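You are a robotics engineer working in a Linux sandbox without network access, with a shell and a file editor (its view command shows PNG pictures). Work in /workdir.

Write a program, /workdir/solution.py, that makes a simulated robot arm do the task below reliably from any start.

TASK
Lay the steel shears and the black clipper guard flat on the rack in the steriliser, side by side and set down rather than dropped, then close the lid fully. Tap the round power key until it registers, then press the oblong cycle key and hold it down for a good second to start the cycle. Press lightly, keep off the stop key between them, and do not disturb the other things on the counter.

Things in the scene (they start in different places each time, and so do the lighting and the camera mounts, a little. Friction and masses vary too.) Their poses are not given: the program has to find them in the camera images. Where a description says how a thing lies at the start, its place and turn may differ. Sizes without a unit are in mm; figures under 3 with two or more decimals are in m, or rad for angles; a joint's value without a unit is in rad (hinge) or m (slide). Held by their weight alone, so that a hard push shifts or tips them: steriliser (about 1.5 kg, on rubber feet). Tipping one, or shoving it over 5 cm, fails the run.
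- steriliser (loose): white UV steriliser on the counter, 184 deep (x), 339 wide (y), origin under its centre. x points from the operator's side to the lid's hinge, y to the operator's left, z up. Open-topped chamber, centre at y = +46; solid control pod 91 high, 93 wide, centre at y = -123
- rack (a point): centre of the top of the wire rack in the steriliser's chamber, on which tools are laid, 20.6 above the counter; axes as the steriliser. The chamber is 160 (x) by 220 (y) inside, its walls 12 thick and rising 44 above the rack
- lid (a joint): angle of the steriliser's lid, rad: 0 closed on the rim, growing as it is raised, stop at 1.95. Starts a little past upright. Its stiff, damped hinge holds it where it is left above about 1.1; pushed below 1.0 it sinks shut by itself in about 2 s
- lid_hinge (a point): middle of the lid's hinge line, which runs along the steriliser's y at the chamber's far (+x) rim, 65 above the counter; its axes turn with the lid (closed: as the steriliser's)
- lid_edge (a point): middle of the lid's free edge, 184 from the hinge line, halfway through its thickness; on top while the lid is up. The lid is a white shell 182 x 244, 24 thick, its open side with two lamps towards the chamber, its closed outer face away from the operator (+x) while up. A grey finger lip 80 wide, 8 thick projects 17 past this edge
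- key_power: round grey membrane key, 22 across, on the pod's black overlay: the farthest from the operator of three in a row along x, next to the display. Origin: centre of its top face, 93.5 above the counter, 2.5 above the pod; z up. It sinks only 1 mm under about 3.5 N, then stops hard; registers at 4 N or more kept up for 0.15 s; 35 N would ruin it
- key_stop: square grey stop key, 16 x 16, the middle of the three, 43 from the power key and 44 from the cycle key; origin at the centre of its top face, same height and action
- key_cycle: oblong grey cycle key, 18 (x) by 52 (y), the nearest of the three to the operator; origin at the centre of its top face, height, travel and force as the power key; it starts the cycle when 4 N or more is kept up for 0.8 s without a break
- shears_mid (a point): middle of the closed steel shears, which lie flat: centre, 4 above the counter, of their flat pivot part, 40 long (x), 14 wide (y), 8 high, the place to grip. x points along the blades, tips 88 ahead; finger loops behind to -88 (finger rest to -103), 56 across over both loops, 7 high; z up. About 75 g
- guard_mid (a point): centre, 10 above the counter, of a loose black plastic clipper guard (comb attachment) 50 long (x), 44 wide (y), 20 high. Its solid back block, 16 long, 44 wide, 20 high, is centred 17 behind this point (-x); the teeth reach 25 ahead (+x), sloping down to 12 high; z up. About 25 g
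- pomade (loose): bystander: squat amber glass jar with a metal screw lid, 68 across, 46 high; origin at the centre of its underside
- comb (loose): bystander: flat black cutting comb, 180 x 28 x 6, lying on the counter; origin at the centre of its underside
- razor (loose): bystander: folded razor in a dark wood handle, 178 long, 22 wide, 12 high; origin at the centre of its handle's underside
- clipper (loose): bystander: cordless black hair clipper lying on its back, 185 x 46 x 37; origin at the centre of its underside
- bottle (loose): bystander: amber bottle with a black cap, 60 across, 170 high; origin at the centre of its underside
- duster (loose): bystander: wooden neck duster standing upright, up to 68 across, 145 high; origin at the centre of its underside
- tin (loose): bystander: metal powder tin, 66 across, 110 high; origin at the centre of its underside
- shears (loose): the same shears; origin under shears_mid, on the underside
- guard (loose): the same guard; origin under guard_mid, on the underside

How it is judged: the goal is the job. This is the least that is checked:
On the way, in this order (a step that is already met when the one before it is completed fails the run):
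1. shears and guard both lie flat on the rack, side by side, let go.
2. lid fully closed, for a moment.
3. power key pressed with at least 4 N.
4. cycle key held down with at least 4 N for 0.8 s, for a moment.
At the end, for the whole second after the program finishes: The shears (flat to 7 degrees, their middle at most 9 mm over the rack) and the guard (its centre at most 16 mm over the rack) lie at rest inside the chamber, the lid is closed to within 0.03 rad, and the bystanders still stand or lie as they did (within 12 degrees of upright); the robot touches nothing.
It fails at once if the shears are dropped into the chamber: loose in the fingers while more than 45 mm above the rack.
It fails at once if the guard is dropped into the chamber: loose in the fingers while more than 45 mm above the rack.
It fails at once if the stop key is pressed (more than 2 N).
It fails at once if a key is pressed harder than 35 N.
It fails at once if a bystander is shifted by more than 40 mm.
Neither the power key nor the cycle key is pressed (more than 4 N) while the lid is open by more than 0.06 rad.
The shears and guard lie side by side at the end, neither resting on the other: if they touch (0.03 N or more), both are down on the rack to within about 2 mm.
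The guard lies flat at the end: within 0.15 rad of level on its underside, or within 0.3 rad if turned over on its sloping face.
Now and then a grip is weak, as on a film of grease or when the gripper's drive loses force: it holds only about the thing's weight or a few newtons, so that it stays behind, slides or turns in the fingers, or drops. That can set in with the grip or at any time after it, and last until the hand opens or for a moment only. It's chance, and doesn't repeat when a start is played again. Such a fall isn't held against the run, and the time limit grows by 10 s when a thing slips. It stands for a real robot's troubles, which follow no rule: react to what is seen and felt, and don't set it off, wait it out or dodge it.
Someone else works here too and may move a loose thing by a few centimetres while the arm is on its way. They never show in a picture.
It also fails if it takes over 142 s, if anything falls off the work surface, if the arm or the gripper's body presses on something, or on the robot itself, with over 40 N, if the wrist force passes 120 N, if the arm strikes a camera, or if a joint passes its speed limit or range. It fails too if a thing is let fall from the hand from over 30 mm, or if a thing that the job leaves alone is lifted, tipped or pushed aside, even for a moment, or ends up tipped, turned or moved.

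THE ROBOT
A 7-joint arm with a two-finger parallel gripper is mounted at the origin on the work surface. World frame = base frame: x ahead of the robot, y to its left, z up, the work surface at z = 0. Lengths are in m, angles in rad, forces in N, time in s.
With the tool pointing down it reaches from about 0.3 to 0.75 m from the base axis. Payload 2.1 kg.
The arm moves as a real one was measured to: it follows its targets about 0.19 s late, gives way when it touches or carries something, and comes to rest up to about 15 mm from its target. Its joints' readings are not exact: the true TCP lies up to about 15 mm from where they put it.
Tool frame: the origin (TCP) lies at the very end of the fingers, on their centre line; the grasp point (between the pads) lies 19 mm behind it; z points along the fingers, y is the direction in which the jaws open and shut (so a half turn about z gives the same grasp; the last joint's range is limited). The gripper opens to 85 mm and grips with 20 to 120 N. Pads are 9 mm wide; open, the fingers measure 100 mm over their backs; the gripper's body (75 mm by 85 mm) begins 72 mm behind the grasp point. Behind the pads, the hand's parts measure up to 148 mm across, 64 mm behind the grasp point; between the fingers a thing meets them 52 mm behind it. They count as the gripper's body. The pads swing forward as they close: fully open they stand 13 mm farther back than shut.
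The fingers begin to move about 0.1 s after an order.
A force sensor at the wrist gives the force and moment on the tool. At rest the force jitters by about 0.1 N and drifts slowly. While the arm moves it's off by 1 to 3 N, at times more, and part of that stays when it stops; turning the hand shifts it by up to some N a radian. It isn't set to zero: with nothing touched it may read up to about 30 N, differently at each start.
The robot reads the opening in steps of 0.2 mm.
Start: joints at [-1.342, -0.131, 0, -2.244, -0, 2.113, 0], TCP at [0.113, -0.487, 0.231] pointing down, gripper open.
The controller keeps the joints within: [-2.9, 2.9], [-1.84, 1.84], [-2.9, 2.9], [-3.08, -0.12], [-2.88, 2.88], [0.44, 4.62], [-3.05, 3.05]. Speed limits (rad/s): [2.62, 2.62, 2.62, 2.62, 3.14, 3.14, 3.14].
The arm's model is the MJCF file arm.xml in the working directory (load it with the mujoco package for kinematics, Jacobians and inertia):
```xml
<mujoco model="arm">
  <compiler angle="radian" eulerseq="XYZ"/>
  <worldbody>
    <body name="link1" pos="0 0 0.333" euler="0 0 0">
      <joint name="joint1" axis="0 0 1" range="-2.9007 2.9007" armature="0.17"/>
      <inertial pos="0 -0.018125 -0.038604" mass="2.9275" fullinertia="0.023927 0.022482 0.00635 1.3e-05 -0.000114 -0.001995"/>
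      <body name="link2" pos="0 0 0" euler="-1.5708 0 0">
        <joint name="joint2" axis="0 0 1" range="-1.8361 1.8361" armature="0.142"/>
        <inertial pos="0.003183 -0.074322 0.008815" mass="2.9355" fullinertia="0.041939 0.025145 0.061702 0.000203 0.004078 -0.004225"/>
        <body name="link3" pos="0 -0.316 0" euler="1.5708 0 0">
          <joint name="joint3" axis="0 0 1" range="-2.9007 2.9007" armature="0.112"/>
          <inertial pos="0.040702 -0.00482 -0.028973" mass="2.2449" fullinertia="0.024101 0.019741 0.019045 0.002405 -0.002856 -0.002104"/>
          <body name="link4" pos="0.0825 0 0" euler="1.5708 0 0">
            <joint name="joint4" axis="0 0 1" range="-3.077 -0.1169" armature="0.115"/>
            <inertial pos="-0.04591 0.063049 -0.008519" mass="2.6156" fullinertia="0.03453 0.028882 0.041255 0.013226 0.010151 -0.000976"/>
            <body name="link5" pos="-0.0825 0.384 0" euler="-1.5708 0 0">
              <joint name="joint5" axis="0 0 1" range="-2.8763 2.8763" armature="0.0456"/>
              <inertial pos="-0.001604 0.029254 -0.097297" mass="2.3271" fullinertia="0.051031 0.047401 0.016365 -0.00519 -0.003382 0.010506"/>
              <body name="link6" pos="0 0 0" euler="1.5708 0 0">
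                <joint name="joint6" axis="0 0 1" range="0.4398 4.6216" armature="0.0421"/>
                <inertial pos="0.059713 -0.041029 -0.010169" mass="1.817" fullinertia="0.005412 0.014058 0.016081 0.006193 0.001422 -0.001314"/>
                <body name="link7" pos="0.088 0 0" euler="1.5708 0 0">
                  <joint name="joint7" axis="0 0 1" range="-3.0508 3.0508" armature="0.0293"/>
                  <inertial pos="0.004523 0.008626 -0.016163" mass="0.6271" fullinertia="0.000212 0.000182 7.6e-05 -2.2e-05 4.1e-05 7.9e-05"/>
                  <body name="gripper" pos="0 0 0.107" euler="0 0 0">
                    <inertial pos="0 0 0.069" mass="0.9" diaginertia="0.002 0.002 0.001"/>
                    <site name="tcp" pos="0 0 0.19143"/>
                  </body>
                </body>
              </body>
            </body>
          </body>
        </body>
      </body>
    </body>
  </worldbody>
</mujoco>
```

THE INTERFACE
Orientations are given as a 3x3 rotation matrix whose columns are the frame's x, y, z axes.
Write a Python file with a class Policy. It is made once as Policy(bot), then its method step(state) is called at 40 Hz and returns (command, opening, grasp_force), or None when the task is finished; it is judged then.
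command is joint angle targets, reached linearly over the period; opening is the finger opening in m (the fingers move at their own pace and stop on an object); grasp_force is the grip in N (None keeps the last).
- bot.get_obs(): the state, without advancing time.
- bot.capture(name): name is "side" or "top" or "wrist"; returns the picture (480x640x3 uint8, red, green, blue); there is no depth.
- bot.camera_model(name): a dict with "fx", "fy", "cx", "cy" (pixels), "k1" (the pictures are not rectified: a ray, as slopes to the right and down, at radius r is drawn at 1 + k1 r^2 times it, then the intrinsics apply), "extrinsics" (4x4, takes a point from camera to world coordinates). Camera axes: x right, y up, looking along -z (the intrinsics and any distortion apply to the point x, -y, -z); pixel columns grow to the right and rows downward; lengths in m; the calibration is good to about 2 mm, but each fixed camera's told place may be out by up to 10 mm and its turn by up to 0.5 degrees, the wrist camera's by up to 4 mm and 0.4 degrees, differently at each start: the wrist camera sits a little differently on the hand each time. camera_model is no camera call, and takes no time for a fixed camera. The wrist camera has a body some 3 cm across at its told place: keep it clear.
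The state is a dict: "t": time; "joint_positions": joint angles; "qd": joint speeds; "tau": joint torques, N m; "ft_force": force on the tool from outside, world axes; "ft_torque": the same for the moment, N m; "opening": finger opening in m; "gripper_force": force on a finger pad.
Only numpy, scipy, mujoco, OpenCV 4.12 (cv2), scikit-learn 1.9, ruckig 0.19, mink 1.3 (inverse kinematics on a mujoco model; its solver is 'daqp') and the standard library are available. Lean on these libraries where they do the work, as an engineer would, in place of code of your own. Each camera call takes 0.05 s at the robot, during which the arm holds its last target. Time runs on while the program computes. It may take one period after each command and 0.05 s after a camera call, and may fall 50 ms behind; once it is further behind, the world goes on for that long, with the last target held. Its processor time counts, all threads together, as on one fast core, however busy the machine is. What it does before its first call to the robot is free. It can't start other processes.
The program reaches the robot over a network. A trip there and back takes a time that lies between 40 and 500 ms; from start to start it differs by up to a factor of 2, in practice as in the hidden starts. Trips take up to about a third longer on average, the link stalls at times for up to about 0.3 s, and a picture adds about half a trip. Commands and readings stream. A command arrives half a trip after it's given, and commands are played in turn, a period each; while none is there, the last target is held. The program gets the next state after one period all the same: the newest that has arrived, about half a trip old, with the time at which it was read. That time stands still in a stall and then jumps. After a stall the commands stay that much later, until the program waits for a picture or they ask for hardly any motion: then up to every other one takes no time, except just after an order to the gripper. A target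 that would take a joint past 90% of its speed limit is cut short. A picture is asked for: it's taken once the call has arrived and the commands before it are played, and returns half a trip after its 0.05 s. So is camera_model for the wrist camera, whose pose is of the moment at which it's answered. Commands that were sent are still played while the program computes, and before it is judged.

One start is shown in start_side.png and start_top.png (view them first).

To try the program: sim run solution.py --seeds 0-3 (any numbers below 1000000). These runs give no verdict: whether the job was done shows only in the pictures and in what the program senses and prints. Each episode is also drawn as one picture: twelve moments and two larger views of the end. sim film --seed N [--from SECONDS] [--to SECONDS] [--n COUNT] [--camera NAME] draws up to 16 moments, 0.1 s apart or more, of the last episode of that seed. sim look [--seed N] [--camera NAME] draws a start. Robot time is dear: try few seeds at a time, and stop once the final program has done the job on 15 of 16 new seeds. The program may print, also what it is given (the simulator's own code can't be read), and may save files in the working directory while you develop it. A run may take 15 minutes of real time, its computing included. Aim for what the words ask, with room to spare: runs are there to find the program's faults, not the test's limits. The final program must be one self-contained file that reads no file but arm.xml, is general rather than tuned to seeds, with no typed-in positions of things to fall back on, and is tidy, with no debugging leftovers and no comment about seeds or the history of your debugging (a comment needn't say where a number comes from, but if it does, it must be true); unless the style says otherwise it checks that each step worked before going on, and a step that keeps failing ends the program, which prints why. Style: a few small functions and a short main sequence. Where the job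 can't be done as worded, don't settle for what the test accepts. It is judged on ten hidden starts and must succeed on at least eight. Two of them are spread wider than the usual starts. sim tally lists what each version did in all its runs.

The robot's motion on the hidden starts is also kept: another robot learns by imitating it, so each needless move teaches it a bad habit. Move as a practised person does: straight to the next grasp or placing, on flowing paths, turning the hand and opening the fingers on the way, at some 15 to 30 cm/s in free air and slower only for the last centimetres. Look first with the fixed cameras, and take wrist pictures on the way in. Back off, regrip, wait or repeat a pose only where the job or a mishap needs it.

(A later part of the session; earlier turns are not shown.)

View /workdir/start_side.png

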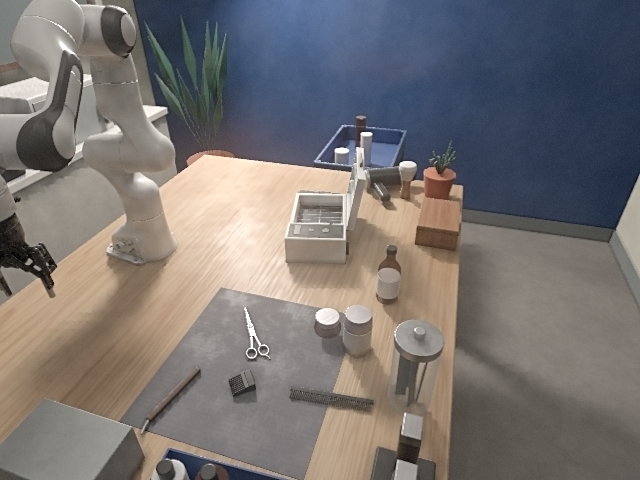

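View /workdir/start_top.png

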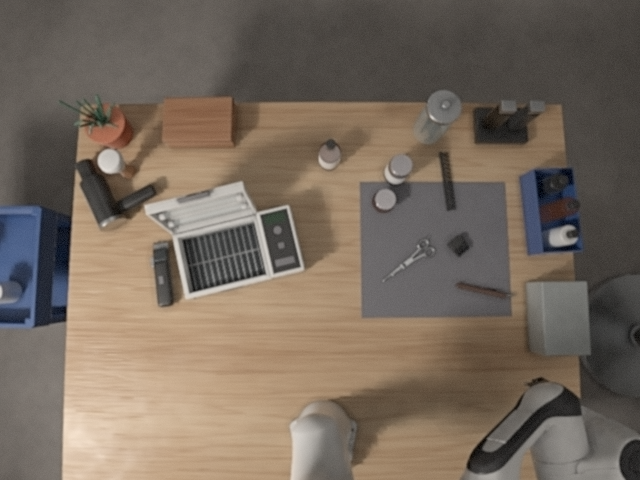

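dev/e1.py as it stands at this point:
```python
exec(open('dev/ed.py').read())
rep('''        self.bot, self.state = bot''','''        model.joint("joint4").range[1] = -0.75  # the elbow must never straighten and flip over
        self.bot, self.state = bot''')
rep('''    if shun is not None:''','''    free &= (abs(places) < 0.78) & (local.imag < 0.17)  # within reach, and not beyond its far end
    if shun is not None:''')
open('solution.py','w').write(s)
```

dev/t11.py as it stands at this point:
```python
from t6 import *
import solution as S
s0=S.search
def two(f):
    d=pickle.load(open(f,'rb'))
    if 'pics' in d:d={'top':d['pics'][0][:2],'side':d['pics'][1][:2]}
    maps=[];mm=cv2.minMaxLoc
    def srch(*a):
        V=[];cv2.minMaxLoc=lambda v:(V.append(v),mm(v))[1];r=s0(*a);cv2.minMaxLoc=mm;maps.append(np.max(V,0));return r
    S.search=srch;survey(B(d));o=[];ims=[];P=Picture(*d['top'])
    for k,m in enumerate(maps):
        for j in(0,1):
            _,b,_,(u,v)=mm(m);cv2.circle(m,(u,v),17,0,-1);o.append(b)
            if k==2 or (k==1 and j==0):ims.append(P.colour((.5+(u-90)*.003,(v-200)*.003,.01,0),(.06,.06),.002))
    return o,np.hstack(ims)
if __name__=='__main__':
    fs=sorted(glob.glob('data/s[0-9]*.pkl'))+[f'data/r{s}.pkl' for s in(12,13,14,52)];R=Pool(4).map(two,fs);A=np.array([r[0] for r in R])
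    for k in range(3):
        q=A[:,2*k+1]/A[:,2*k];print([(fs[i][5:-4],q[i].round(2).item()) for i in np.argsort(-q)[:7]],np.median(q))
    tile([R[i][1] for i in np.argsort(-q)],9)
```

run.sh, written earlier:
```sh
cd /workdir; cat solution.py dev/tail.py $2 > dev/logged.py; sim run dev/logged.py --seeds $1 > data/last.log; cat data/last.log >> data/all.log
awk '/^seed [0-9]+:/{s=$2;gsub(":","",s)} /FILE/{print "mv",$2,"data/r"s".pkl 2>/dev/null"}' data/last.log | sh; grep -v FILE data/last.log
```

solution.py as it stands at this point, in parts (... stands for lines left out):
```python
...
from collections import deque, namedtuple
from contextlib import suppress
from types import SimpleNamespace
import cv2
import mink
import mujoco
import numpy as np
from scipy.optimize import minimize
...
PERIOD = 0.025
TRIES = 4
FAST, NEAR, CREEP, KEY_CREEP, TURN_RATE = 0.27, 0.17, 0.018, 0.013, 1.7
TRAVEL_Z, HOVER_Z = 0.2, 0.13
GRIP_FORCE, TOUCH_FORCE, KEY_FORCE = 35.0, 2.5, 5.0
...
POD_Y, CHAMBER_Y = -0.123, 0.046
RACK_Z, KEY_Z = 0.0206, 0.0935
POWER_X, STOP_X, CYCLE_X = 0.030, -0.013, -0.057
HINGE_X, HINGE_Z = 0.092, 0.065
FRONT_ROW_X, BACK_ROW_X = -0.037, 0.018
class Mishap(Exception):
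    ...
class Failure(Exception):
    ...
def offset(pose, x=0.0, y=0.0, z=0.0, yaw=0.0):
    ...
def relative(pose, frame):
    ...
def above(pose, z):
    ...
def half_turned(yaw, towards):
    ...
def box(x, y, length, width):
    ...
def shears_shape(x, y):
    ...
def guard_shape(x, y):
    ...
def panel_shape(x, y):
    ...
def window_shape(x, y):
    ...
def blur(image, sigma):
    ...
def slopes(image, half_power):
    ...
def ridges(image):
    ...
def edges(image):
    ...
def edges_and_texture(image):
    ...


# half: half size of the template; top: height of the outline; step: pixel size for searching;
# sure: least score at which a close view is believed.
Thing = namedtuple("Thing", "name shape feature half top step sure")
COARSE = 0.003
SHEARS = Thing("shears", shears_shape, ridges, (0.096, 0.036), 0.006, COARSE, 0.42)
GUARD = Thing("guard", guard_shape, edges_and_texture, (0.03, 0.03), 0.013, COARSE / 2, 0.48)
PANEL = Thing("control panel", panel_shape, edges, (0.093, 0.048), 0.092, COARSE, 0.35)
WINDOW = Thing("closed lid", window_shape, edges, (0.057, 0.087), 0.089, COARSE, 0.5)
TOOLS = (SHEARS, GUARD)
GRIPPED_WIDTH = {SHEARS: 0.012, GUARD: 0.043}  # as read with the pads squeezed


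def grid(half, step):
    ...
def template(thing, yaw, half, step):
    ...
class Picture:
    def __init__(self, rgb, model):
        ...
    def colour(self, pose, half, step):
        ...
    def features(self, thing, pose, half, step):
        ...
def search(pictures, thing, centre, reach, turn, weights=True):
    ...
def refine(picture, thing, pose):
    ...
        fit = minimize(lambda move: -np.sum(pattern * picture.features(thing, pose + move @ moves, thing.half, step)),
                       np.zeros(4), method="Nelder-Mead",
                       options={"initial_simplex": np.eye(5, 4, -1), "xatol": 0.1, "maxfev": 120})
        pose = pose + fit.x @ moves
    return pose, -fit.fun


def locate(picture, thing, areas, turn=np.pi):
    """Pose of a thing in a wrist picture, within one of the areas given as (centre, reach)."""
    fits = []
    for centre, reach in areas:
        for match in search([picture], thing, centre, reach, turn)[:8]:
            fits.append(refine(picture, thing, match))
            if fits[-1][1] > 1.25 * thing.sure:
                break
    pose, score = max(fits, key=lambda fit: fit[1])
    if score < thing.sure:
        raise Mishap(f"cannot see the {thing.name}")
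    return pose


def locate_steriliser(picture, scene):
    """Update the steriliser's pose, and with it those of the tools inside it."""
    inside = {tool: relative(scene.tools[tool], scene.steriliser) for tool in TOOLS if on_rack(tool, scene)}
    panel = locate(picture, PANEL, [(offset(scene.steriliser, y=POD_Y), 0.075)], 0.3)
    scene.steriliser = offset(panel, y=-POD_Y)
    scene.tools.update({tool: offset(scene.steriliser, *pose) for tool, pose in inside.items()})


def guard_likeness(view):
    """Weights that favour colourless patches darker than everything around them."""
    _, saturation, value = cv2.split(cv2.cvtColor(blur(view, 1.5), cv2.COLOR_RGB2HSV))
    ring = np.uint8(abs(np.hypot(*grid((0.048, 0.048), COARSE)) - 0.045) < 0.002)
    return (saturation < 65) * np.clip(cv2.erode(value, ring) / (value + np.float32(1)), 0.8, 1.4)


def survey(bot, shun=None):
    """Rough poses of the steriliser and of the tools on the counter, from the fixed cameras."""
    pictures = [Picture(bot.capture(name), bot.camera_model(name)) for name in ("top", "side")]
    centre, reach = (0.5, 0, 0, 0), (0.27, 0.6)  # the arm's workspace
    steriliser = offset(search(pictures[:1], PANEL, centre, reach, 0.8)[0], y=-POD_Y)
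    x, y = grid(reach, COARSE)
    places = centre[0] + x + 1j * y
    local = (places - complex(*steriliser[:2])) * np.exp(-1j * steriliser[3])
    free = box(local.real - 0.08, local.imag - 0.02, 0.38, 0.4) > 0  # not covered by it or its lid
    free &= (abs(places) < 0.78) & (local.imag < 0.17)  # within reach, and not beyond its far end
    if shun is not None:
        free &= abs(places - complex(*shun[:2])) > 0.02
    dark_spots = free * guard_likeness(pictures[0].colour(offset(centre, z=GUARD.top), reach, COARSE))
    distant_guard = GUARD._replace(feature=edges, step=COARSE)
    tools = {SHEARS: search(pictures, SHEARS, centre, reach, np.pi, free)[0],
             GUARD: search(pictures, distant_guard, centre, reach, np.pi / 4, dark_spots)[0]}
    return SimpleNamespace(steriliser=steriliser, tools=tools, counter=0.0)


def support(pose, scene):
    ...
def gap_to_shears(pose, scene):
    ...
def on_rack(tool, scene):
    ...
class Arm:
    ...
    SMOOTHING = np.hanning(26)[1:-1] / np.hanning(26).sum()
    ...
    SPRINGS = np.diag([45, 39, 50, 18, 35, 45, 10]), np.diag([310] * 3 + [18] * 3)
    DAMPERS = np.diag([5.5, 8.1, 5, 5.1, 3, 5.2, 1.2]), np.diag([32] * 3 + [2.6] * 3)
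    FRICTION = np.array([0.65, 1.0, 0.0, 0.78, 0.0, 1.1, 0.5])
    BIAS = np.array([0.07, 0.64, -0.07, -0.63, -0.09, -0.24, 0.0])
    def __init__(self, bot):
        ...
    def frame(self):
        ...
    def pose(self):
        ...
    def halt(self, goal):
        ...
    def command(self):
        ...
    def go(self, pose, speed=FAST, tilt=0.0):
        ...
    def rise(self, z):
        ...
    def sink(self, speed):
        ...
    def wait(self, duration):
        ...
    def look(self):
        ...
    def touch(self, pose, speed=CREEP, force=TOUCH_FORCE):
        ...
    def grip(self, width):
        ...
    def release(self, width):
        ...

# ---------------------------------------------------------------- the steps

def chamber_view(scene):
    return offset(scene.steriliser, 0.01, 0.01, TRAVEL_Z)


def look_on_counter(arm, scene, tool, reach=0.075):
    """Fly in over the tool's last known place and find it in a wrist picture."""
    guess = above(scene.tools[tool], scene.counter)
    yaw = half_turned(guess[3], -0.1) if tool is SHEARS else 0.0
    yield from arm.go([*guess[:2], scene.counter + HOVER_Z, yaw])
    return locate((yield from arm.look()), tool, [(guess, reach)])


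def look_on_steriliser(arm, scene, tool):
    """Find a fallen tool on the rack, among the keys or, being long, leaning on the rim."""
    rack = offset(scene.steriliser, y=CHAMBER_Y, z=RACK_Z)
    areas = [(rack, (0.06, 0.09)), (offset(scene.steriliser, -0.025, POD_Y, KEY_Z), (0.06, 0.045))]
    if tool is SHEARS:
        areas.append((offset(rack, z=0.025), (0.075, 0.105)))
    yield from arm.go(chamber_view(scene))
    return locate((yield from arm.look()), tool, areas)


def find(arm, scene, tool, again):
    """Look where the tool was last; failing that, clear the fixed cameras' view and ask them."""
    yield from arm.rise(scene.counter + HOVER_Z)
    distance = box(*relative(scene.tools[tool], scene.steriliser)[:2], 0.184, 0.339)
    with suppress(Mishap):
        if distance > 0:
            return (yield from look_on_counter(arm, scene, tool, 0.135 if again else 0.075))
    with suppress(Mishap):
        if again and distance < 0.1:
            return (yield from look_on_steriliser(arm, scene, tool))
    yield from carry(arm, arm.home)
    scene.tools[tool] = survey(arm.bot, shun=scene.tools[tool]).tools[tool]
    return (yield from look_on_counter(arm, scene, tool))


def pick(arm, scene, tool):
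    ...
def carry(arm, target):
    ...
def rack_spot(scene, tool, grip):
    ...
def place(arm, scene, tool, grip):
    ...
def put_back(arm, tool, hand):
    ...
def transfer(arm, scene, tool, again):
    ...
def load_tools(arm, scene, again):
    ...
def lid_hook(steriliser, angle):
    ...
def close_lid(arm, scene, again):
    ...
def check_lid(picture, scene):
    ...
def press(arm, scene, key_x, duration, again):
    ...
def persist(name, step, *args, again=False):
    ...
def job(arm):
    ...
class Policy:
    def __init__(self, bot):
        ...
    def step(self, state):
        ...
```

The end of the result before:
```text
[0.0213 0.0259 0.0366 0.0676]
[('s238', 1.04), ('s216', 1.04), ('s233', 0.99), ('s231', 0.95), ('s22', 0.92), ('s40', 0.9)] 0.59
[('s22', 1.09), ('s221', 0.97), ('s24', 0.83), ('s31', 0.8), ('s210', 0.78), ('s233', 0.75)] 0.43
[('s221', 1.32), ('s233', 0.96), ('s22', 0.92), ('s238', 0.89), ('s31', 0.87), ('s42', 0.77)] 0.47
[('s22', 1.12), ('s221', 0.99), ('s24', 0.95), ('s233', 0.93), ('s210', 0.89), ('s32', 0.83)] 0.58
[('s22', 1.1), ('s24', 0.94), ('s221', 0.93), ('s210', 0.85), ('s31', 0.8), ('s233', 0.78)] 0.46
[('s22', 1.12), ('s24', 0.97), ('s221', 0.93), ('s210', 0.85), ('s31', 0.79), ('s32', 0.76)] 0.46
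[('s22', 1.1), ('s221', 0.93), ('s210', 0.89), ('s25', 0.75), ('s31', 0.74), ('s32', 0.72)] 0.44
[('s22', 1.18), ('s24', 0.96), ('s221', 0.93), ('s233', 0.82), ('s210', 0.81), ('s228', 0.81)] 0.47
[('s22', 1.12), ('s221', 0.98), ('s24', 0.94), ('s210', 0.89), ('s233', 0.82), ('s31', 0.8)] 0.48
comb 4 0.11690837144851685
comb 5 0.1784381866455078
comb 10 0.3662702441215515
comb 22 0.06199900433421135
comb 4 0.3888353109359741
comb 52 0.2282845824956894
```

```bash
cd /workdir; cat > dev/e1.py <<'E'
exec(open('dev/ed.py').read())
cut('def locate(','def locate_steriliser','''def locate(picture, thing, areas, turn=np.pi):
    """Pose of a thing in a wrist picture. The areas, given as (centre, reach), are tried in turn."""
    fits = []
    for centre, reach in areas:
        for match in search([picture], thing, centre, reach, turn)[:8]:
            pose, score = refine(picture, thing, match)
            if score > 1.25 * thing.sure:
                return pose
            fits.append((pose, score))
    pose, score = max(fits, key=lambda fit: fit[1])
    if score < thing.sure:
        raise Mishap(f"cannot see the {thing.name}")
    return pose


''')
cut('def guard_likeness','def survey','''def guard_likeness(top_view, side_view):
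    """Weights that favour colourless patches, darker than all around them and rougher than a shadow."""
    _, saturation, value = cv2.split(cv2.cvtColor(blur(top_view, 1.5), cv2.COLOR_RGB2HSV))
    ring = np.uint8(abs(np.hypot(*grid((0.048, 0.048), COARSE)) - 0.045) < 0.002)
    darkness = cv2.erode(value, ring) / (value + np.float32(1))
    light = np.log(side_view.max(axis=2) + np.float32(10))
    roughness = cv2.dilate(blur(abs(light - blur(light, 1)), 4), np.ones((9, 9)))
    return (saturation < 65) * np.clip(darkness, 0.8, 1.4) * np.clip(roughness / 0.06, 0.65, 1)


''')
rep('guard_likeness(pictures[0].colour(offset(centre, z=GUARD.top), reach, COARSE))','guard_likeness(*(p.colour(offset(centre, z=GUARD.top), reach, COARSE) for p in pictures))')
rep('> 0.02\n','> 0.04\n')
rep('tool, reach=0.075):','tool):');rep('[(guess, reach)])','[(guess, 0.075), (guess, 0.165)])');rep('tool, 0.135 if again else 0.075))','tool))')
open('solution.py','w').write(s)
E
python dev/e1.py; python dev/t11.py; for s in 1007 238 216; do sh dev/run.sh $s-$s | grep -v -E "see control|^1 run|drawn"; done; python - <<'E'
import pickle,glob,numpy as np
print(sorted((round(max(l[3][3] for l in pickle.load(open(f,'rb'))['log']),2),f) for f in glob.glob('data/r[0-9]*.pkl'))[-5:])
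E
```

View /workdir/pics/m.png

```text
[('s206', 0.58), ('s219', 0.53), ('s5', 0.53), ('s202', 0.53), ('s222', 0.52), ('s236', 0.52), ('s48', 0.52)] 0.4807679710317074
[('s36', 0.83), ('s43', 0.8), ('s200', 0.78), ('s24', 0.73), ('s218', 0.71), ('s221', 0.7), ('s210', 0.7)] 0.5044113006379045
[('s22', 0.92), ('s31', 0.8), ('s33', 0.78), ('s24', 0.78), ('s233', 0.75), ('s221', 0.75), ('s238', 0.67)] 0.4690877054020693
seed 1007: ran (44.38 s, 1.4 s of it while the program computed)
  peaks (forces smoothed over 0.04 s; joint_speed as a share of its limit): {'wrist_N': 11.81, 'joint_speed': 0.3}; upsets: ['shears was moved 19 mm at 3.1 s']
  printed:
    4.4 see shears [ 0.3738 -0.3016  0.0015  2.589 ] 0.79
    6.3 touch err [0.1 1.3 1.9 1.9]
    13.8 touch err [ 0.3 -1.1 -0.8 -0. ]
    18.4 see guard [ 0.6388 -0.2895  0.0074  3.2129] 0.90
    27.2 touch err [-0.7 -1.  -6.2 -1.6]
    29.7 see shears [ 0.4542  0.2578  0.0226 -1.6215] 0.87
    29.7 see guard [ 0.5065  0.2238  0.0301 -3.5491] 0.72
    Shears and guard lie side by side on the rack.
    35.1 see closed  [ 0.4866  0.2667  0.0068 -0.0411] 0.91
    The lid is shut.
    37.9 touch err [ 1.2 -3.4 -2.7  8.2]
    Key pressed with 7.2 N for over 0.15 s.
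    40.8 touch err [ 1.8 -3.  -3.9  7. ]
    Key pressed with 10.2 N for over 0.9 s.
seed 238: ran (44.43 s, 1.27 s of it while the program computed)
  peaks (forces smoothed over 0.04 s; joint_speed as a share of its limit): {'wrist_N': 14.05, 'joint_speed': 0.41}
  printed:
    5.3 see shears [ 0.515  -0.3797  0.005   1.3029] 0.97
    7.4 touch err [-1.1  2.2  0.9  3.6]
    15.2 touch err [ 0.5 -0.5  0.4  0.8]
    18.9 see guard [ 0.4439 -0.2473  0.0099  3.1837] 0.83
    27.0 touch err [ 0.1 -1.1  1.7 -1.6]
    29.7 see shears [0.4522 0.1191 0.0217 1.7009] 0.84
    29.7 see guard [ 0.5055  0.1608  0.0278 -3.4343] 0.71
    Shears and guard lie side by side on the rack.
    35.3 see closed  [0.4871 0.1185 0.0032 0.1106] 0.90
    The lid is shut.
    38.0 touch err [ 0.4 -0.7  0.2  2.1]
    Key pressed with 6.5 N for over 0.15 s.
    40.9 touch err [ 0.8 -0.8 -1.   1.9]
    Key pressed with 11.6 N for over 0.9 s.
seed 216: ran (44.77 s, 1.28 s of it while the program computed)
  peaks (forces smoothed over 0.04 s; joint_speed as a share of its limit): {'wrist_N': 12.46, 'joint_speed': 0.4}; upsets: ['shears was moved 17 mm at 3.9 s']
  printed:
    5.2 see shears [ 0.5009 -0.2305  0.0026  1.6866] 0.87
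    7.0 touch err [-1.6  1.   1.8  1.2]
    14.4 touch err [-0.3 -1.3  0.2  0.6]
    18.7 see guard [ 0.6317 -0.318   0.0084  3.1578] 0.86
    27.6 touch err [-0.6 -1.  -5.  -1.6]
    30.1 see shears [ 0.4711  0.2351  0.0235 -1.4693] 0.89
    30.1 see guard [ 0.5281  0.2121  0.03   -3.3927] 0.58
    Shears and guard lie side by side on the rack.
    35.6 see closed  [0.5062 0.2535 0.0055 0.1105] 0.90
    The lid is shut.
    38.4 touch err [ 1.  -3.8  0.1  7.4]
    Key pressed with 7.0 N for over 0.15 s.
    41.3 touch err [ 1.3 -3.1 -1.1  8.1]
    Key pressed with 10.8 N for over 0.9 s.
[(np.float64(-1.45), 'data/r216.pkl'), (np.float64(-1.44), 'data/r12.pkl'), (np.float64(-1.44), 'data/r7.pkl'), (np.float64(-1.41), 'data/r2.pkl'), (np.float64(-1.4), 'data/r20.pkl')]
```

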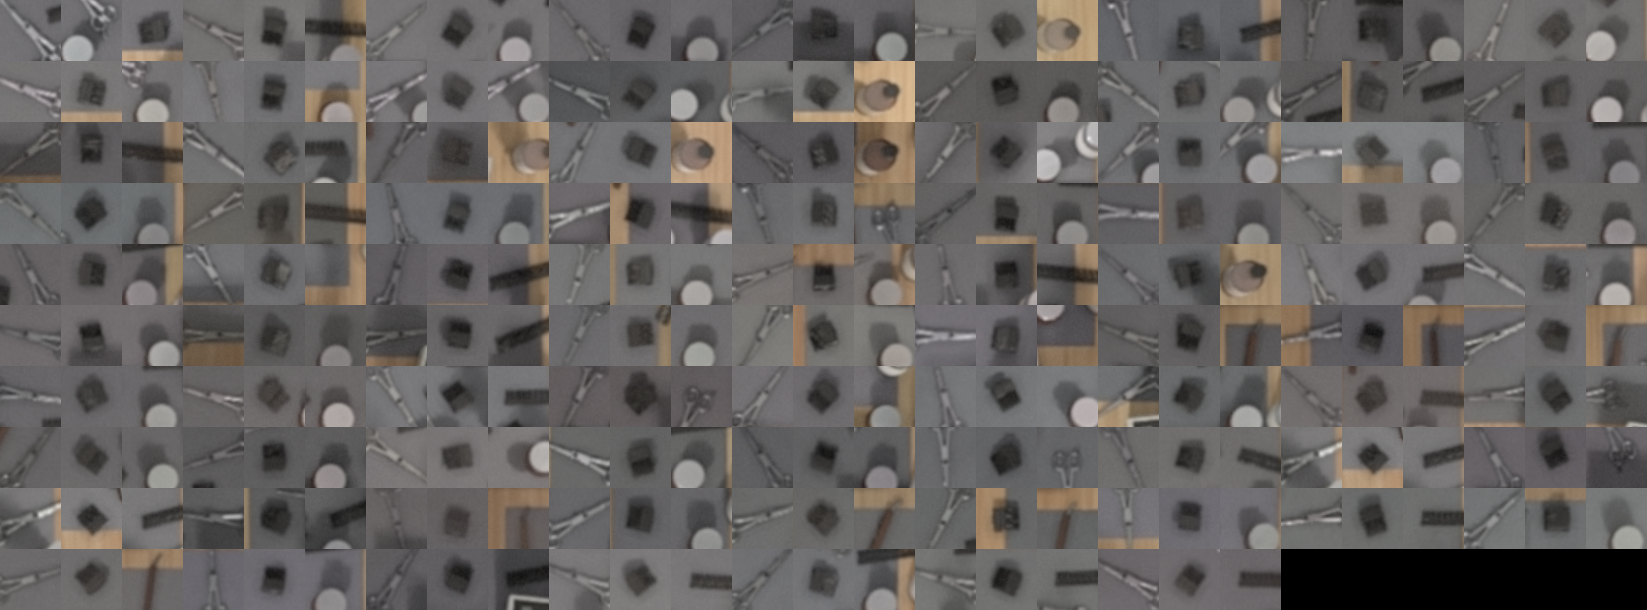

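```bash
cd /workdir; python - <<'E'
import pickle,numpy as np
from solution import *
d=pickle.load(open('data/s0.pkl','rb'))
class B:
    def get_obs(s):return d['st']
    def camera_model(s,n):return d[n][1]
a=Arm(B());Q=[]
for p in((.5,-.3,.15,0),(.5,.2,.15,1.5),(.65,.55,.14,0),(.5,.1,.2,0),a.home):
    for c in a.go(p):Q.append([*a.planned.q,*c[0]])
list(a.wait(1));Q=np.array(Q);print(Q[:,3].max(),a.planned.q.round(2),(abs(np.diff(Q[:,:7],axis=0)).max(0)/.025).round(2))
E
sh dev/run.sh 22-22 | grep -v "see control"
```

```text
-0.7499999999999999 [-1.34 -0.13  0.   -2.24 -0.    2.11  0.  ] [0.74 1.82 0.   3.22 0.   1.39 1.34]
seed 22: ran (54.31 s, 3.38 s of it while the program computed)
  peaks (forces smoothed over 0.04 s; joint_speed as a share of its limit): {'wrist_N': 13.73, 'joint_speed': 0.31}
  printed:
    5.8 see shears [ 0.5827 -0.2881  0.0047 -2.3046] 0.87
    8.0 touch err [-0.2 -0.3  1.6  4.3]
    15.3 touch err [-0.7 -1.3 -0.9  0.8]
    19.2 see guard [ 0.6041 -0.2069  0.0102  0.6312] 0.43
    19.2 see guard [ 0.6032 -0.2061  0.0102  3.5999] 0.45
    19.2 see guard [ 0.6065 -0.207   0.0102  0.7446] 0.43
    19.2 see guard [ 0.6028 -0.2071  0.0102  3.5319] 0.44
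    19.2 see guard [ 0.605  -0.2067  0.0102  3.7718] 0.42
    19.2 see guard [ 0.605  -0.2067  0.0102 -2.5114] 0.42
    19.2 see guard [ 0.6026 -0.2068  0.0102  0.5523] 0.40
    19.2 see guard [ 0.6078 -0.2061  0.0102  0.8172] 0.40
    19.2 see guard [ 0.6041 -0.2069  0.0102  0.6312] 0.43
    19.2 see guard [ 0.6032 -0.2061  0.0102  3.5999] 0.45
    19.2 see guard [ 0.6065 -0.207   0.0102  0.7446] 0.43
    19.2 see guard [ 0.6028 -0.2071  0.0102  3.5319] 0.44
    19.2 see guard [ 0.605  -0.2067  0.0102  3.7718] 0.42
    19.2 see guard [ 0.605  -0.2067  0.0102 -2.5114] 0.42
    19.2 see guard [ 0.6026 -0.2068  0.0102  0.5523] 0.40
    19.2 see guard [ 0.6078 -0.2061  0.0102  0.8172] 0.40
    28.5 see guard [ 0.4456 -0.1532  0.0102 -3.2845] 1.01
    36.5 touch err [-0.5  0.4  0.9 -1.6]
    39.1 see shears [0.464  0.1518 0.0226 4.8389] 0.87
    39.1 see guard [0.5277 0.1329 0.0297 2.9206] 0.70
    Shears and guard lie side by side on the rack.
    44.6 see closed  [0.4991 0.167  0.0065 0.1326] 0.92
    The lid is shut.
    47.6 touch err [ 0.2 -1.9 -0.4  4.5]
    Key pressed with 7.0 N for over 0.15 s.
    50.6 touch err [ 0.9 -1.7 -1.6  4.8]
    Key pressed with 11.5 N for over 0.9 s.
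seed 22 drawn, picture: /workdir/pics/film_130_22.png
1 run
```

```bash
cd /workdir; cat > dev/e1.py <<'E'
exec(open('dev/ed.py').read())
rep('COARSE / 2, 0.48)','COARSE / 2, 0.57)');rep('1.25 * thing.sure','1.2 * thing.sure')
rep('''    return locate((yield from arm.look()), tool, areas)''','''    faint = tool._replace(sure=min(tool.sure, 0.47))  # the dark rack gives less contrast
    return locate((yield from arm.look()), faint, areas)''')
rep('''    yield from carry(arm, arm.home)
''','''    print(f"Lost sight of the {tool.name}; looking with the fixed cameras.")
    yield from carry(arm, arm.home)
''')
open('solution.py','w').write(s)
E
python dev/e1.py; awk 'length>120' solution.py; md5sum solution.py; sim run solution.py --seeds 2000-2007 | tee data/final.log | grep -v printed
```

```text
0ab09d83be8a057444d2bc6f906c9347  solution.py
seed 2000: ran (45.03 s, 1.39 s of it while the program computed)
  peaks (forces smoothed over 0.04 s; joint_speed as a share of its limit): {'wrist_N': 11.09, 'joint_speed': 0.53}; upsets: ['shears was moved 18 mm at 3.4 s']
    Shears and guard lie side by side on the rack.
    The lid is shut.
    Key pressed with 7.0 N for over 0.15 s.
    Key pressed with 10.0 N for over 0.9 s.
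seed 2001: ran (44.66 s, 1.37 s of it while the program computed)
  peaks (forces smoothed over 0.04 s; joint_speed as a share of its limit): {'wrist_N': 11.51, 'joint_speed': 0.54}
    Shears and guard lie side by side on the rack.
    The lid is shut.
    Key pressed with 7.3 N for over 0.15 s.
    Key pressed with 9.7 N for over 0.9 s.
seed 2002: ran (43.63 s, 1.3 s of it while the program computed)
  peaks (forces smoothed over 0.04 s; joint_speed as a share of its limit): {'wrist_N': 11.61, 'joint_speed': 0.51}
    Shears and guard lie side by side on the rack.
    The lid is shut.
    Key pressed with 6.8 N for over 0.15 s.
    Key pressed with 10.3 N for over 0.9 s.
seed 2003: ran (44.43 s, 1.32 s of it while the program computed)
  peaks (forces smoothed over 0.04 s; joint_speed as a share of its limit): {'wrist_N': 11.11, 'joint_speed': 0.53}
    Shears and guard lie side by side on the rack.
    The lid is shut.
    Key pressed with 7.4 N for over 0.15 s.
    Key pressed with 9.9 N for over 0.9 s.
seed 2004: ran (40.33 s, 1.32 s of it while the program computed)
  peaks (forces smoothed over 0.04 s; joint_speed as a share of its limit): {'wrist_N': 11.37, 'joint_speed': 0.4}; upsets: ['shears was moved 35 mm at 3.5 s']
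    Shears and guard lie side by side on the rack.
    The lid is shut.
    Key pressed with 7.1 N for over 0.15 s.
    Key pressed with 9.6 N for over 0.9 s.
seed 2005: ran (44.98 s, 1.37 s of it while the program computed)
  peaks (forces smoothed over 0.04 s; joint_speed as a share of its limit): {'wrist_N': 10.86, 'joint_speed': 0.54}; upsets: ['shears was moved 27 mm at 4.1 s']
    Shears and guard lie side by side on the rack.
    The lid is shut.
    Key pressed with 6.8 N for over 0.15 s.
    Key pressed with 9.3 N for over 0.9 s.
seed 2006: ran (42.82 s, 1.4 s of it while the program computed)
  peaks (forces smoothed over 0.04 s; joint_speed as a share of its limit): {'wrist_N': 11.22, 'joint_speed': 0.55}; upsets: ['shears was moved 24 mm at 3.5 s']
    Shears and guard lie side by side on the rack.
    The lid is shut.
    Key pressed with 6.7 N for over 0.15 s.
    Key pressed with 9.8 N for over 0.9 s.
seed 2007: ran (45.01 s, 1.36 s of it while the program computed)
  peaks (forces smoothed over 0.04 s; joint_speed as a share of its limit): {'wrist_N': 12.02, 'joint_speed': 0.52}; upsets: ['shears was moved 34 mm at 3.4 s']
    Shears and guard lie side by side on the rack.
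    The lid is shut.
    Key pressed with 7.0 N for over 0.15 s.
    Key pressed with 10.4 N for over 0.9 s.
seed 2000 drawn, picture: /workdir/pics/film_138_2000.png
seed 2001 drawn, picture: /workdir/pics/film_138_2001.png
seed 2002 drawn, picture: /workdir/pics/film_138_2002.png
seed 2003 drawn, picture: /workdir/pics/film_138_2003.png
seed 2004 drawn, picture: /workdir/pics/film_138_2004.png
seed 2005 drawn, picture: /workdir/pics/film_138_2005.png
seed 2006 drawn, picture: /workdir/pics/film_138_2006.png
seed 2007 drawn, picture: /workdir/pics/film_138_2007.png
8 run
```

```bash
cd /workdir; sim run solution.py --seeds 2008-2015 | tee -a data/final.log | grep -v -E "printed|drawn"; python - <<'E'
import re,subprocess,cv2,numpy as np
log=open('data/final.log').read();rows=[]
def film(s,t):
    f=subprocess.run(f'sim film --seed {s} --from {t:.1f} --to {t:.1f} --n 1 --camera wrist',shell=True,capture_output=True,text=True).stdout.split()[-1]
    return cv2.resize(cv2.imread(f)[:450,:600],(240,180),interpolation=cv2.INTER_AREA)
for s,T in re.findall(r'seed (\d+): \w+ \(([\d.]+) s',log):
    T=float(T);e=cv2.imread(re.search(rf'seed {s} drawn, picture: (\S+)',log)[1])[675:,600:]
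    rows.append(np.hstack([film(s,T-14.5),film(s,T-6.2),film(s,T-2.8),cv2.resize(e[60:390,80:520],(240,180),interpolation=cv2.INTER_AREA)]))
cv2.imwrite('pics/m.png',np.hstack([np.vstack(rows[:8]),np.vstack(rows[8:])]))
E
sim tally | tail -8
```

View /workdir/pics/m.png

```text
seed 2008: ran (49.04 s, 1.41 s of it while the program computed)
  peaks (forces smoothed over 0.04 s; joint_speed as a share of its limit): {'wrist_N': 14.16, 'joint_speed': 0.51}
    Shears and guard lie side by side on the rack.
    The lid is shut.
    Key pressed with 6.9 N for over 0.15 s.
    Key pressed with 11.9 N for over 0.9 s.
seed 2009: ran (42.7 s, 1.29 s of it while the program computed)
  peaks (forces smoothed over 0.04 s; joint_speed as a share of its limit): {'wrist_N': 11.27, 'joint_speed': 0.54}; upsets: ['shears was moved 31 mm at 3.0 s']
    Shears and guard lie side by side on the rack.
    The lid is shut.
    Key pressed with 6.4 N for over 0.15 s.
    Key pressed with 9.8 N for over 0.9 s.
seed 2010: ran (46.03 s, 1.47 s of it while the program computed)
  peaks (forces smoothed over 0.04 s; joint_speed as a share of its limit): {'wrist_N': 13.99, 'joint_speed': 0.52}
    Shears and guard lie side by side on the rack.
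    The lid is shut.
    Key pressed with 7.2 N for over 0.15 s.
    Key pressed with 11.5 N for over 0.9 s.
seed 2011: ran (44.17 s, 1.43 s of it while the program computed)
  peaks (forces smoothed over 0.04 s; joint_speed as a share of its limit): {'wrist_N': 11.89, 'joint_speed': 0.54}; upsets: ['shears was moved 30 mm at 3.5 s']
    Shears and guard lie side by side on the rack.
    The lid is shut.
    Key pressed with 6.4 N for over 0.15 s.
    Key pressed with 10.4 N for over 0.9 s.
seed 2012: ran (46.96 s, 1.16 s of it while the program computed)
  peaks (forces smoothed over 0.04 s; joint_speed as a share of its limit): {'wrist_N': 13.94, 'joint_speed': 0.54}
    Shears and guard lie side by side on the rack.
    The lid is shut.
    Key pressed with 7.5 N for over 0.15 s.
    Key pressed with 10.9 N for over 0.9 s.
seed 2013: ran (42.78 s, 1.23 s of it while the program computed)
  peaks (forces smoothed over 0.04 s; joint_speed as a share of its limit): {'wrist_N': 11.02, 'joint_speed': 0.42}; upsets: ['shears was moved 24 mm at 3.2 s']
    Shears and guard lie side by side on the rack.
    The lid is shut.
    Key pressed with 6.5 N for over 0.15 s.
    Key pressed with 9.9 N for over 0.9 s.
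seed 2014: ran (45.18 s, 1.23 s of it while the program computed)
  peaks (forces smoothed over 0.04 s; joint_speed as a share of its limit): {'wrist_N': 14.01, 'joint_speed': 0.5}; upsets: ['shears was moved 28 mm at 4.0 s']
    Shears and guard lie side by side on the rack.
    The lid is shut.
    Key pressed with 6.9 N for over 0.15 s.
    Key pressed with 10.5 N for over 0.9 s.
seed 2015: ran (42.03 s, 1.23 s of it while the program computed)
  peaks (forces smoothed over 0.04 s; joint_speed as a share of its limit): {'wrist_N': 10.69, 'joint_speed': 0.47}; upsets: ['shears was moved 31 mm at 3.5 s']
    Shears and guard lie side by side on the rack.
    The lid is shut.
    Key pressed with 6.7 N for over 0.15 s.
    Key pressed with 9.9 N for over 0.9 s.
8 run
version 9, dev/logged.py: 1 runs, on seeds 20; peak wrist force 13 N, highest fall 157 mm, largest shift of a thing to be left alone 0 mm
version 10, dev/logged.py: 1 runs, on seeds 21; peak wrist force 28 N, highest fall 148 mm, largest shift of a thing to be left alone 0 mm
version 11, dev/logged.py: 1 runs, on seeds 22; peak wrist force 20 N, highest fall 113 mm, largest shift of a thing to be left alone 0 mm
version 12, dev/logged.py: 1 runs, on seeds 23; peak wrist force 45 N, highest fall 117 mm, largest shift of a thing to be left alone 0 mm
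version 13, dev/logged.py: 4 runs, on seeds 4,25,27,52; peak wrist force 14 N, highest fall 0 mm, largest shift of a thing to be left alone 0 mm
version 14, solution.py: 8 runs, on seeds 1000-1007; peak wrist force 93 N, highest fall 30 mm, largest shift of a thing to be left alone 29 mm
version 15, dev/logged.py: 4 runs, on seeds 22,216,238,1007; peak wrist force 14 N, highest fall 0 mm, largest shift of a thing to be left alone 0 mm
version 16, solution.py as it stands: 16 runs, on seeds 2000-2015; peak wrist force 14 N, highest fall 0 mm, largest shift of a thing to be left alone 0 mm
```

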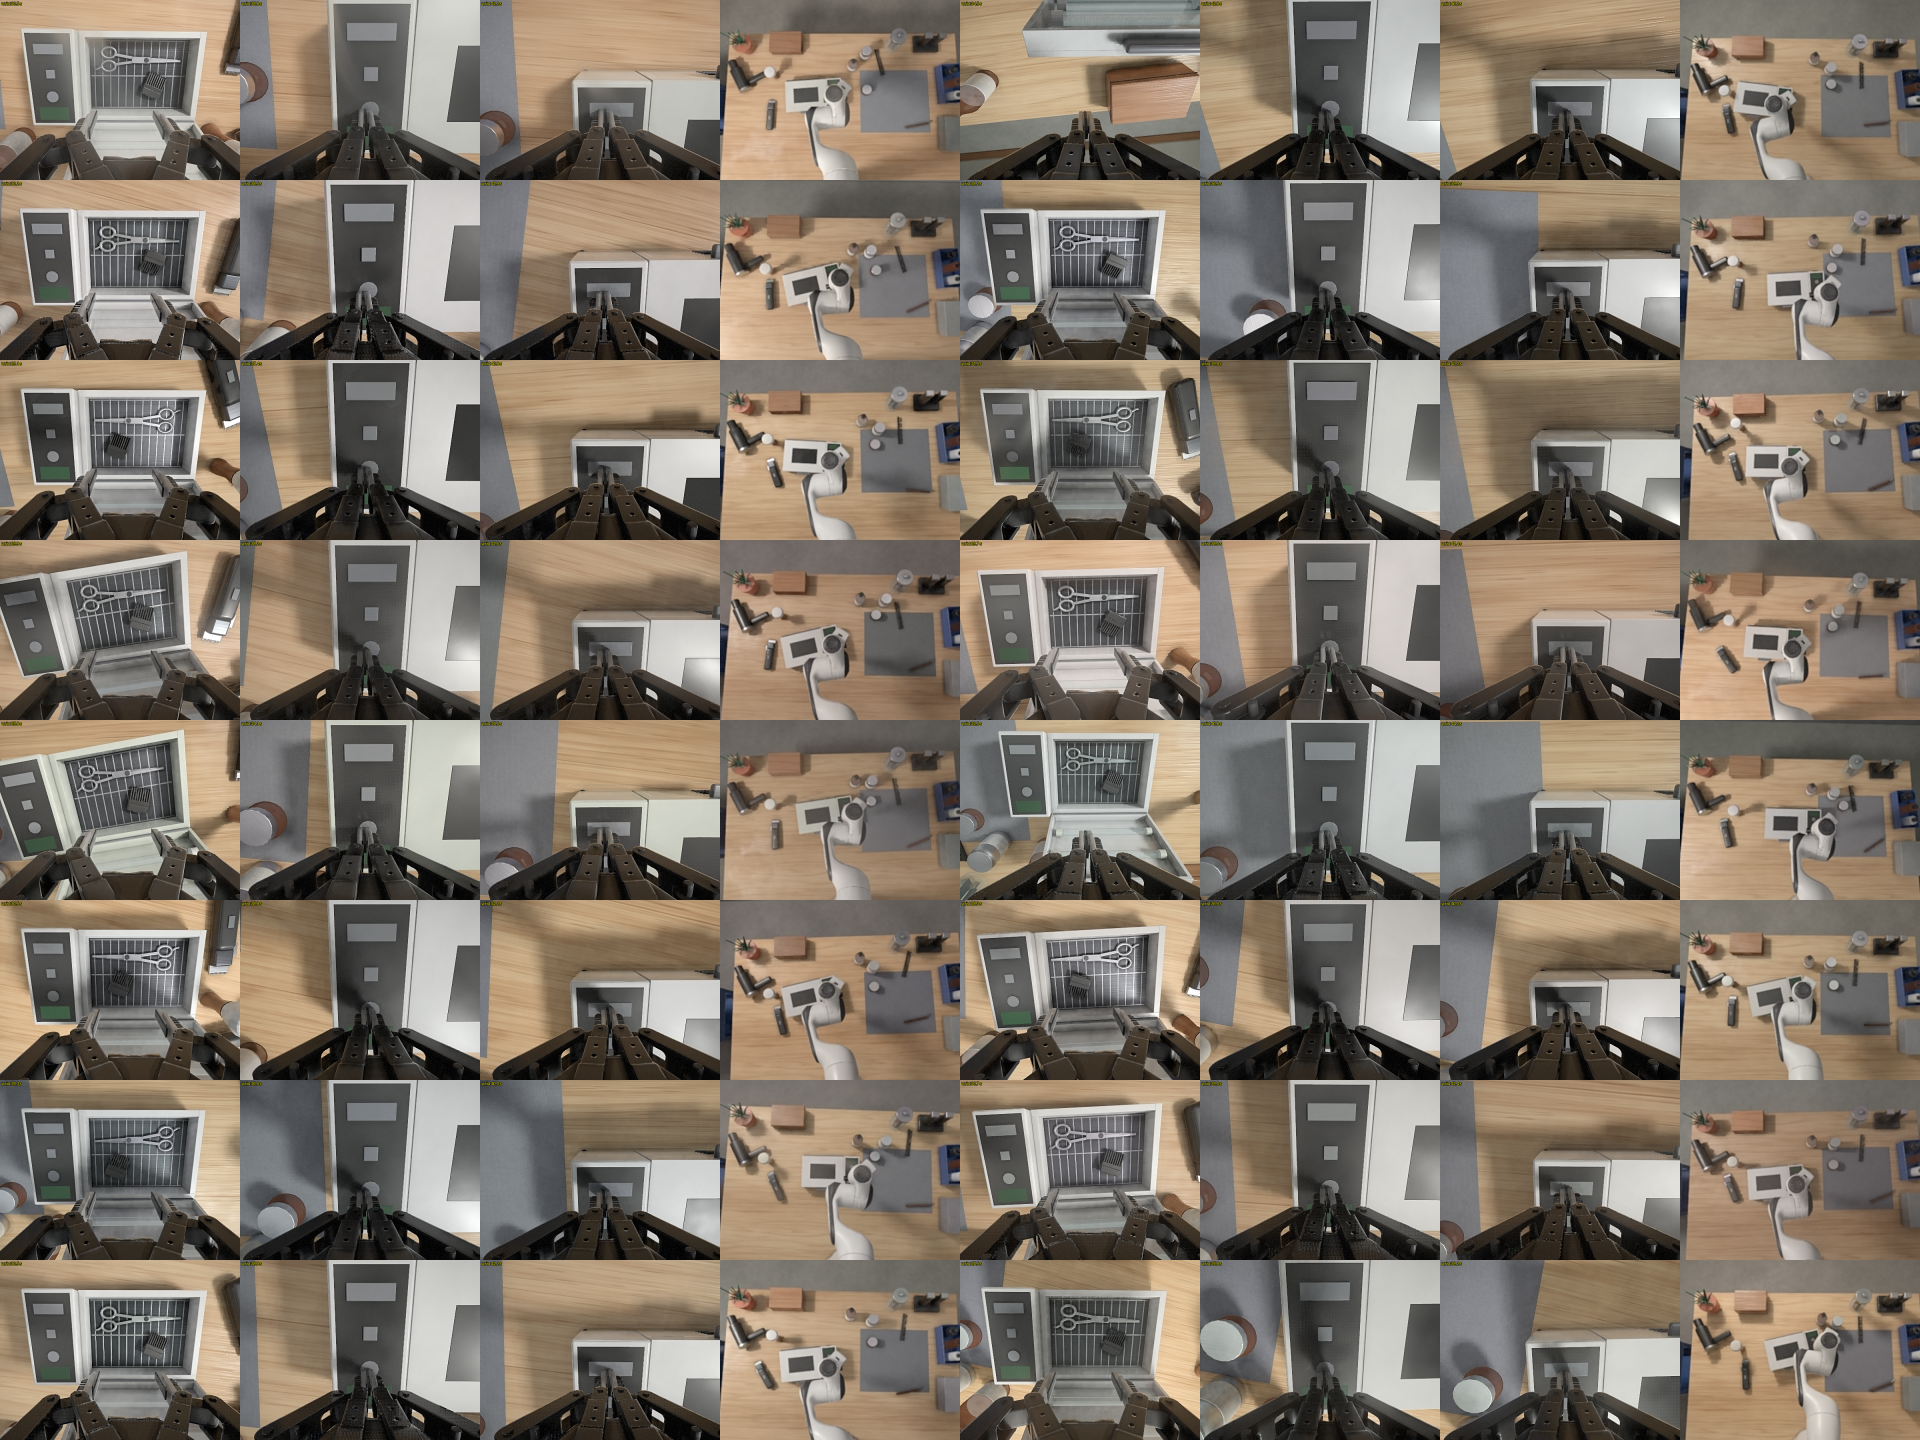

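```bash
cd /workdir; sim tally | head -9; python - <<'E'
import subprocess,cv2,numpy as np
def film(s,t,c):
    f=subprocess.run(f'sim film --seed {s} --from {t:.1f} --to {t:.1f} --n 1 --camera {c}',shell=True,capture_output=True,text=True).stdout.split()[-1]
    return cv2.imread(f)[:450,:600]
I=[]
for s in range(1000,1008):
    a=cv2.cvtColor(film(s,0,'top'),6);b=cv2.cvtColor(cv2.imread(f'pics/film_85_{s}.png')[675:,600:],6);I.append(np.dstack([b,b,a]))
I.append(film(2008,32.3,'wrist'))
cv2.imwrite('pics/m.png',np.vstack([np.hstack(I[i:i+3]) for i in(0,3,6)]))
E
md5sum solution.py; grep -n -i -E "seed|debug|pickle|open\(" solution.py
```

View /workdir/pics/m.png

```text
versions 1-4: 89 runs
version 5, dev/logged.py: 6 runs, on seeds 1-6; peak wrist force 18 N, highest fall 0 mm, largest shift of a thing to be left alone 0 mm
version 6, dev/logged.py: 4 runs, on seeds 1-4; peak wrist force 15 N, highest fall 0 mm, largest shift of a thing to be left alone 0 mm
version 7, dev/logged.py: 10 runs, on seeds 5-14; peak wrist force 15 N, highest fall 12 mm, largest shift of a thing to be left alone 0 mm
version 8, dev/logged.py: 1 runs, on seeds 11; peak wrist force 12 N, highest fall 0 mm, largest shift of a thing to be left alone 0 mm
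version 9, dev/logged.py: 1 runs, on seeds 20; peak wrist force 13 N, highest fall 157 mm, largest shift of a thing to be left alone 0 mm
version 10, dev/logged.py: 1 runs, on seeds 21; peak wrist force 28 N, highest fall 148 mm, largest shift of a thing to be left alone 0 mm
version 11, dev/logged.py: 1 runs, on seeds 22; peak wrist force 20 N, highest fall 113 mm, largest shift of a thing to be left alone 0 mm
version 12, dev/logged.py: 1 runs, on seeds 23; peak wrist force 45 N, highest fall 117 mm, largest shift of a thing to be left alone 0 mm
0ab09d83be8a057444d2bc6f906c9347  solution.py
```

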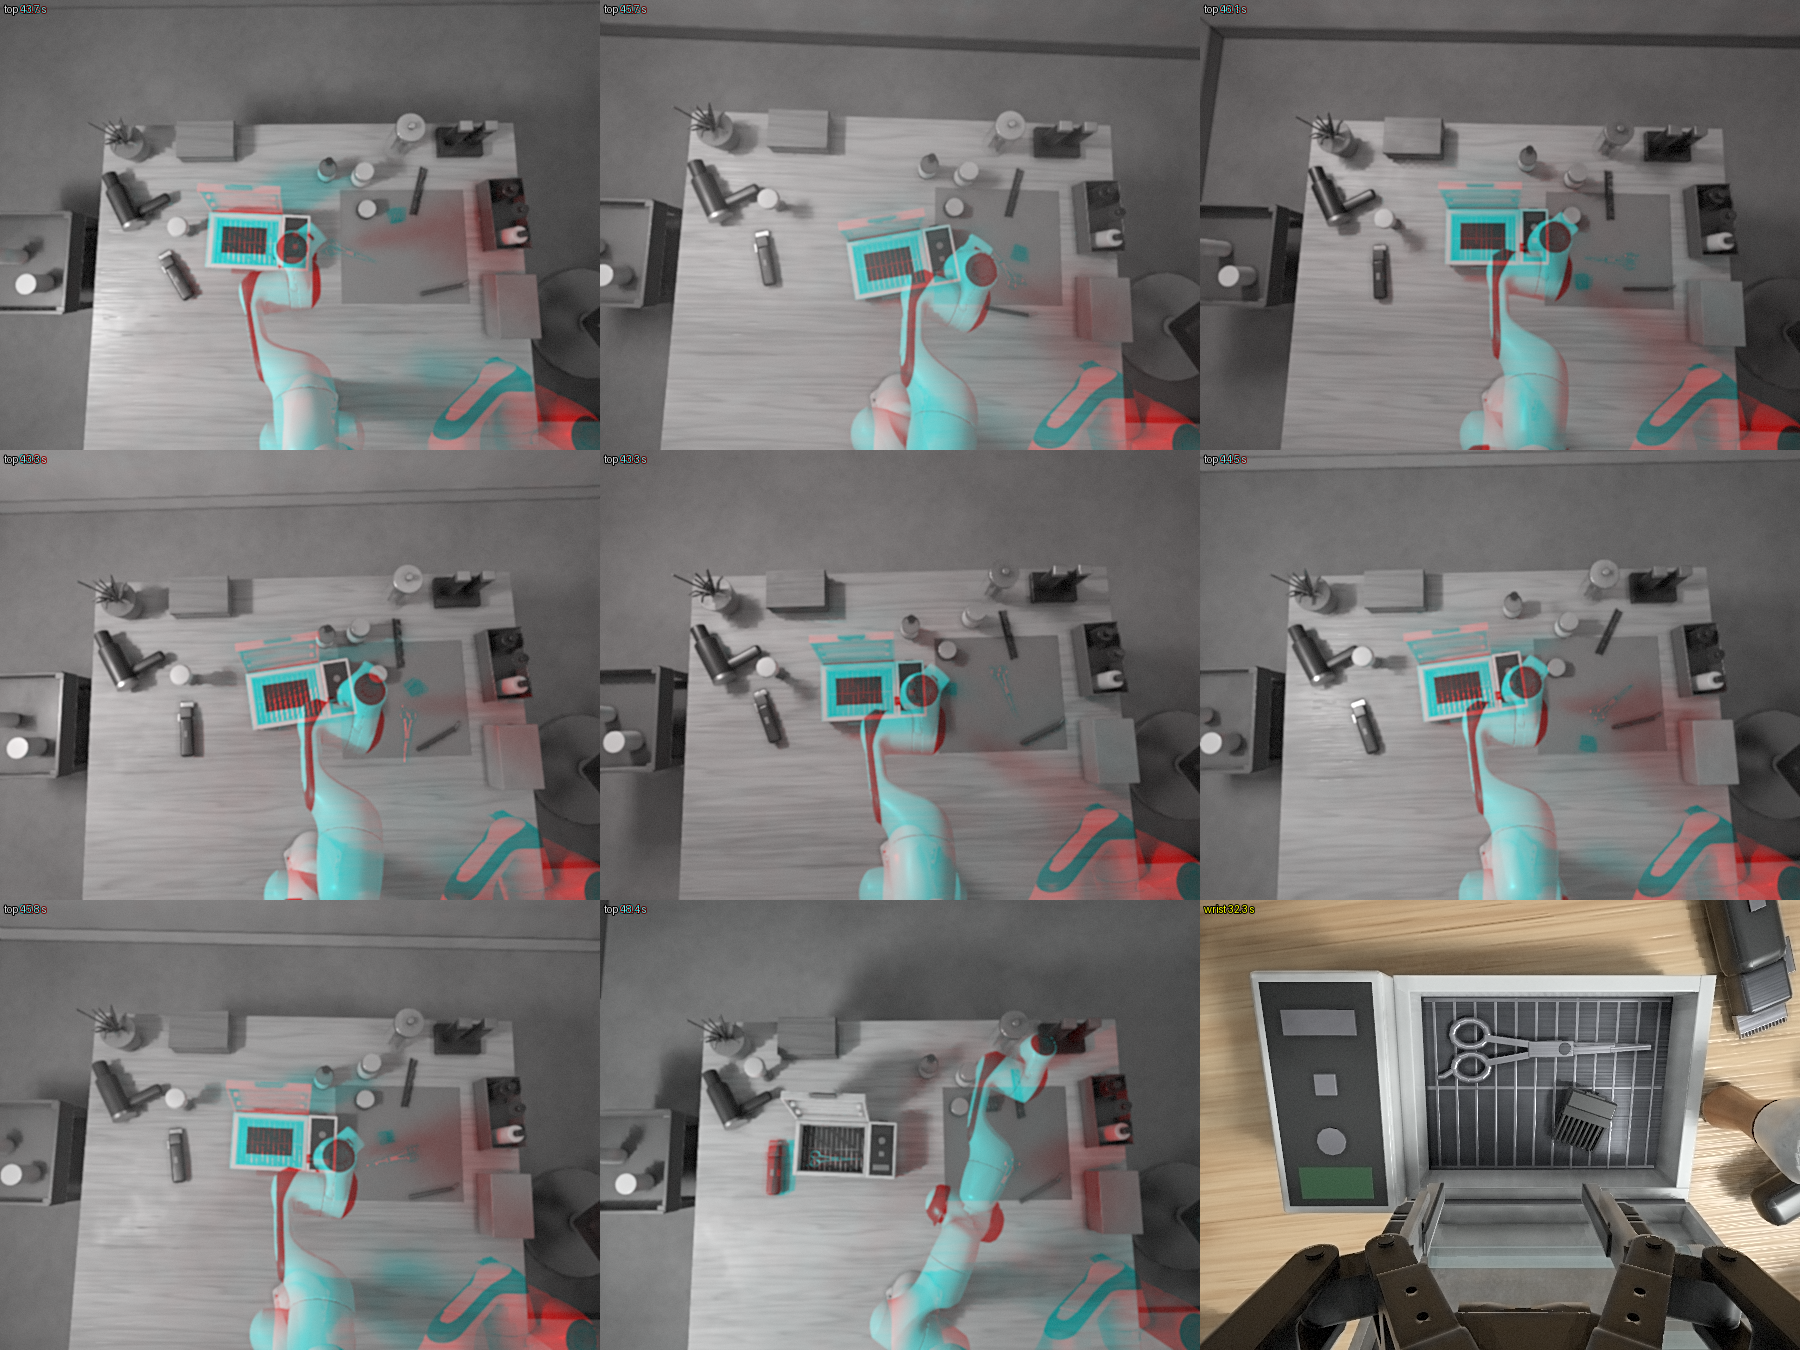

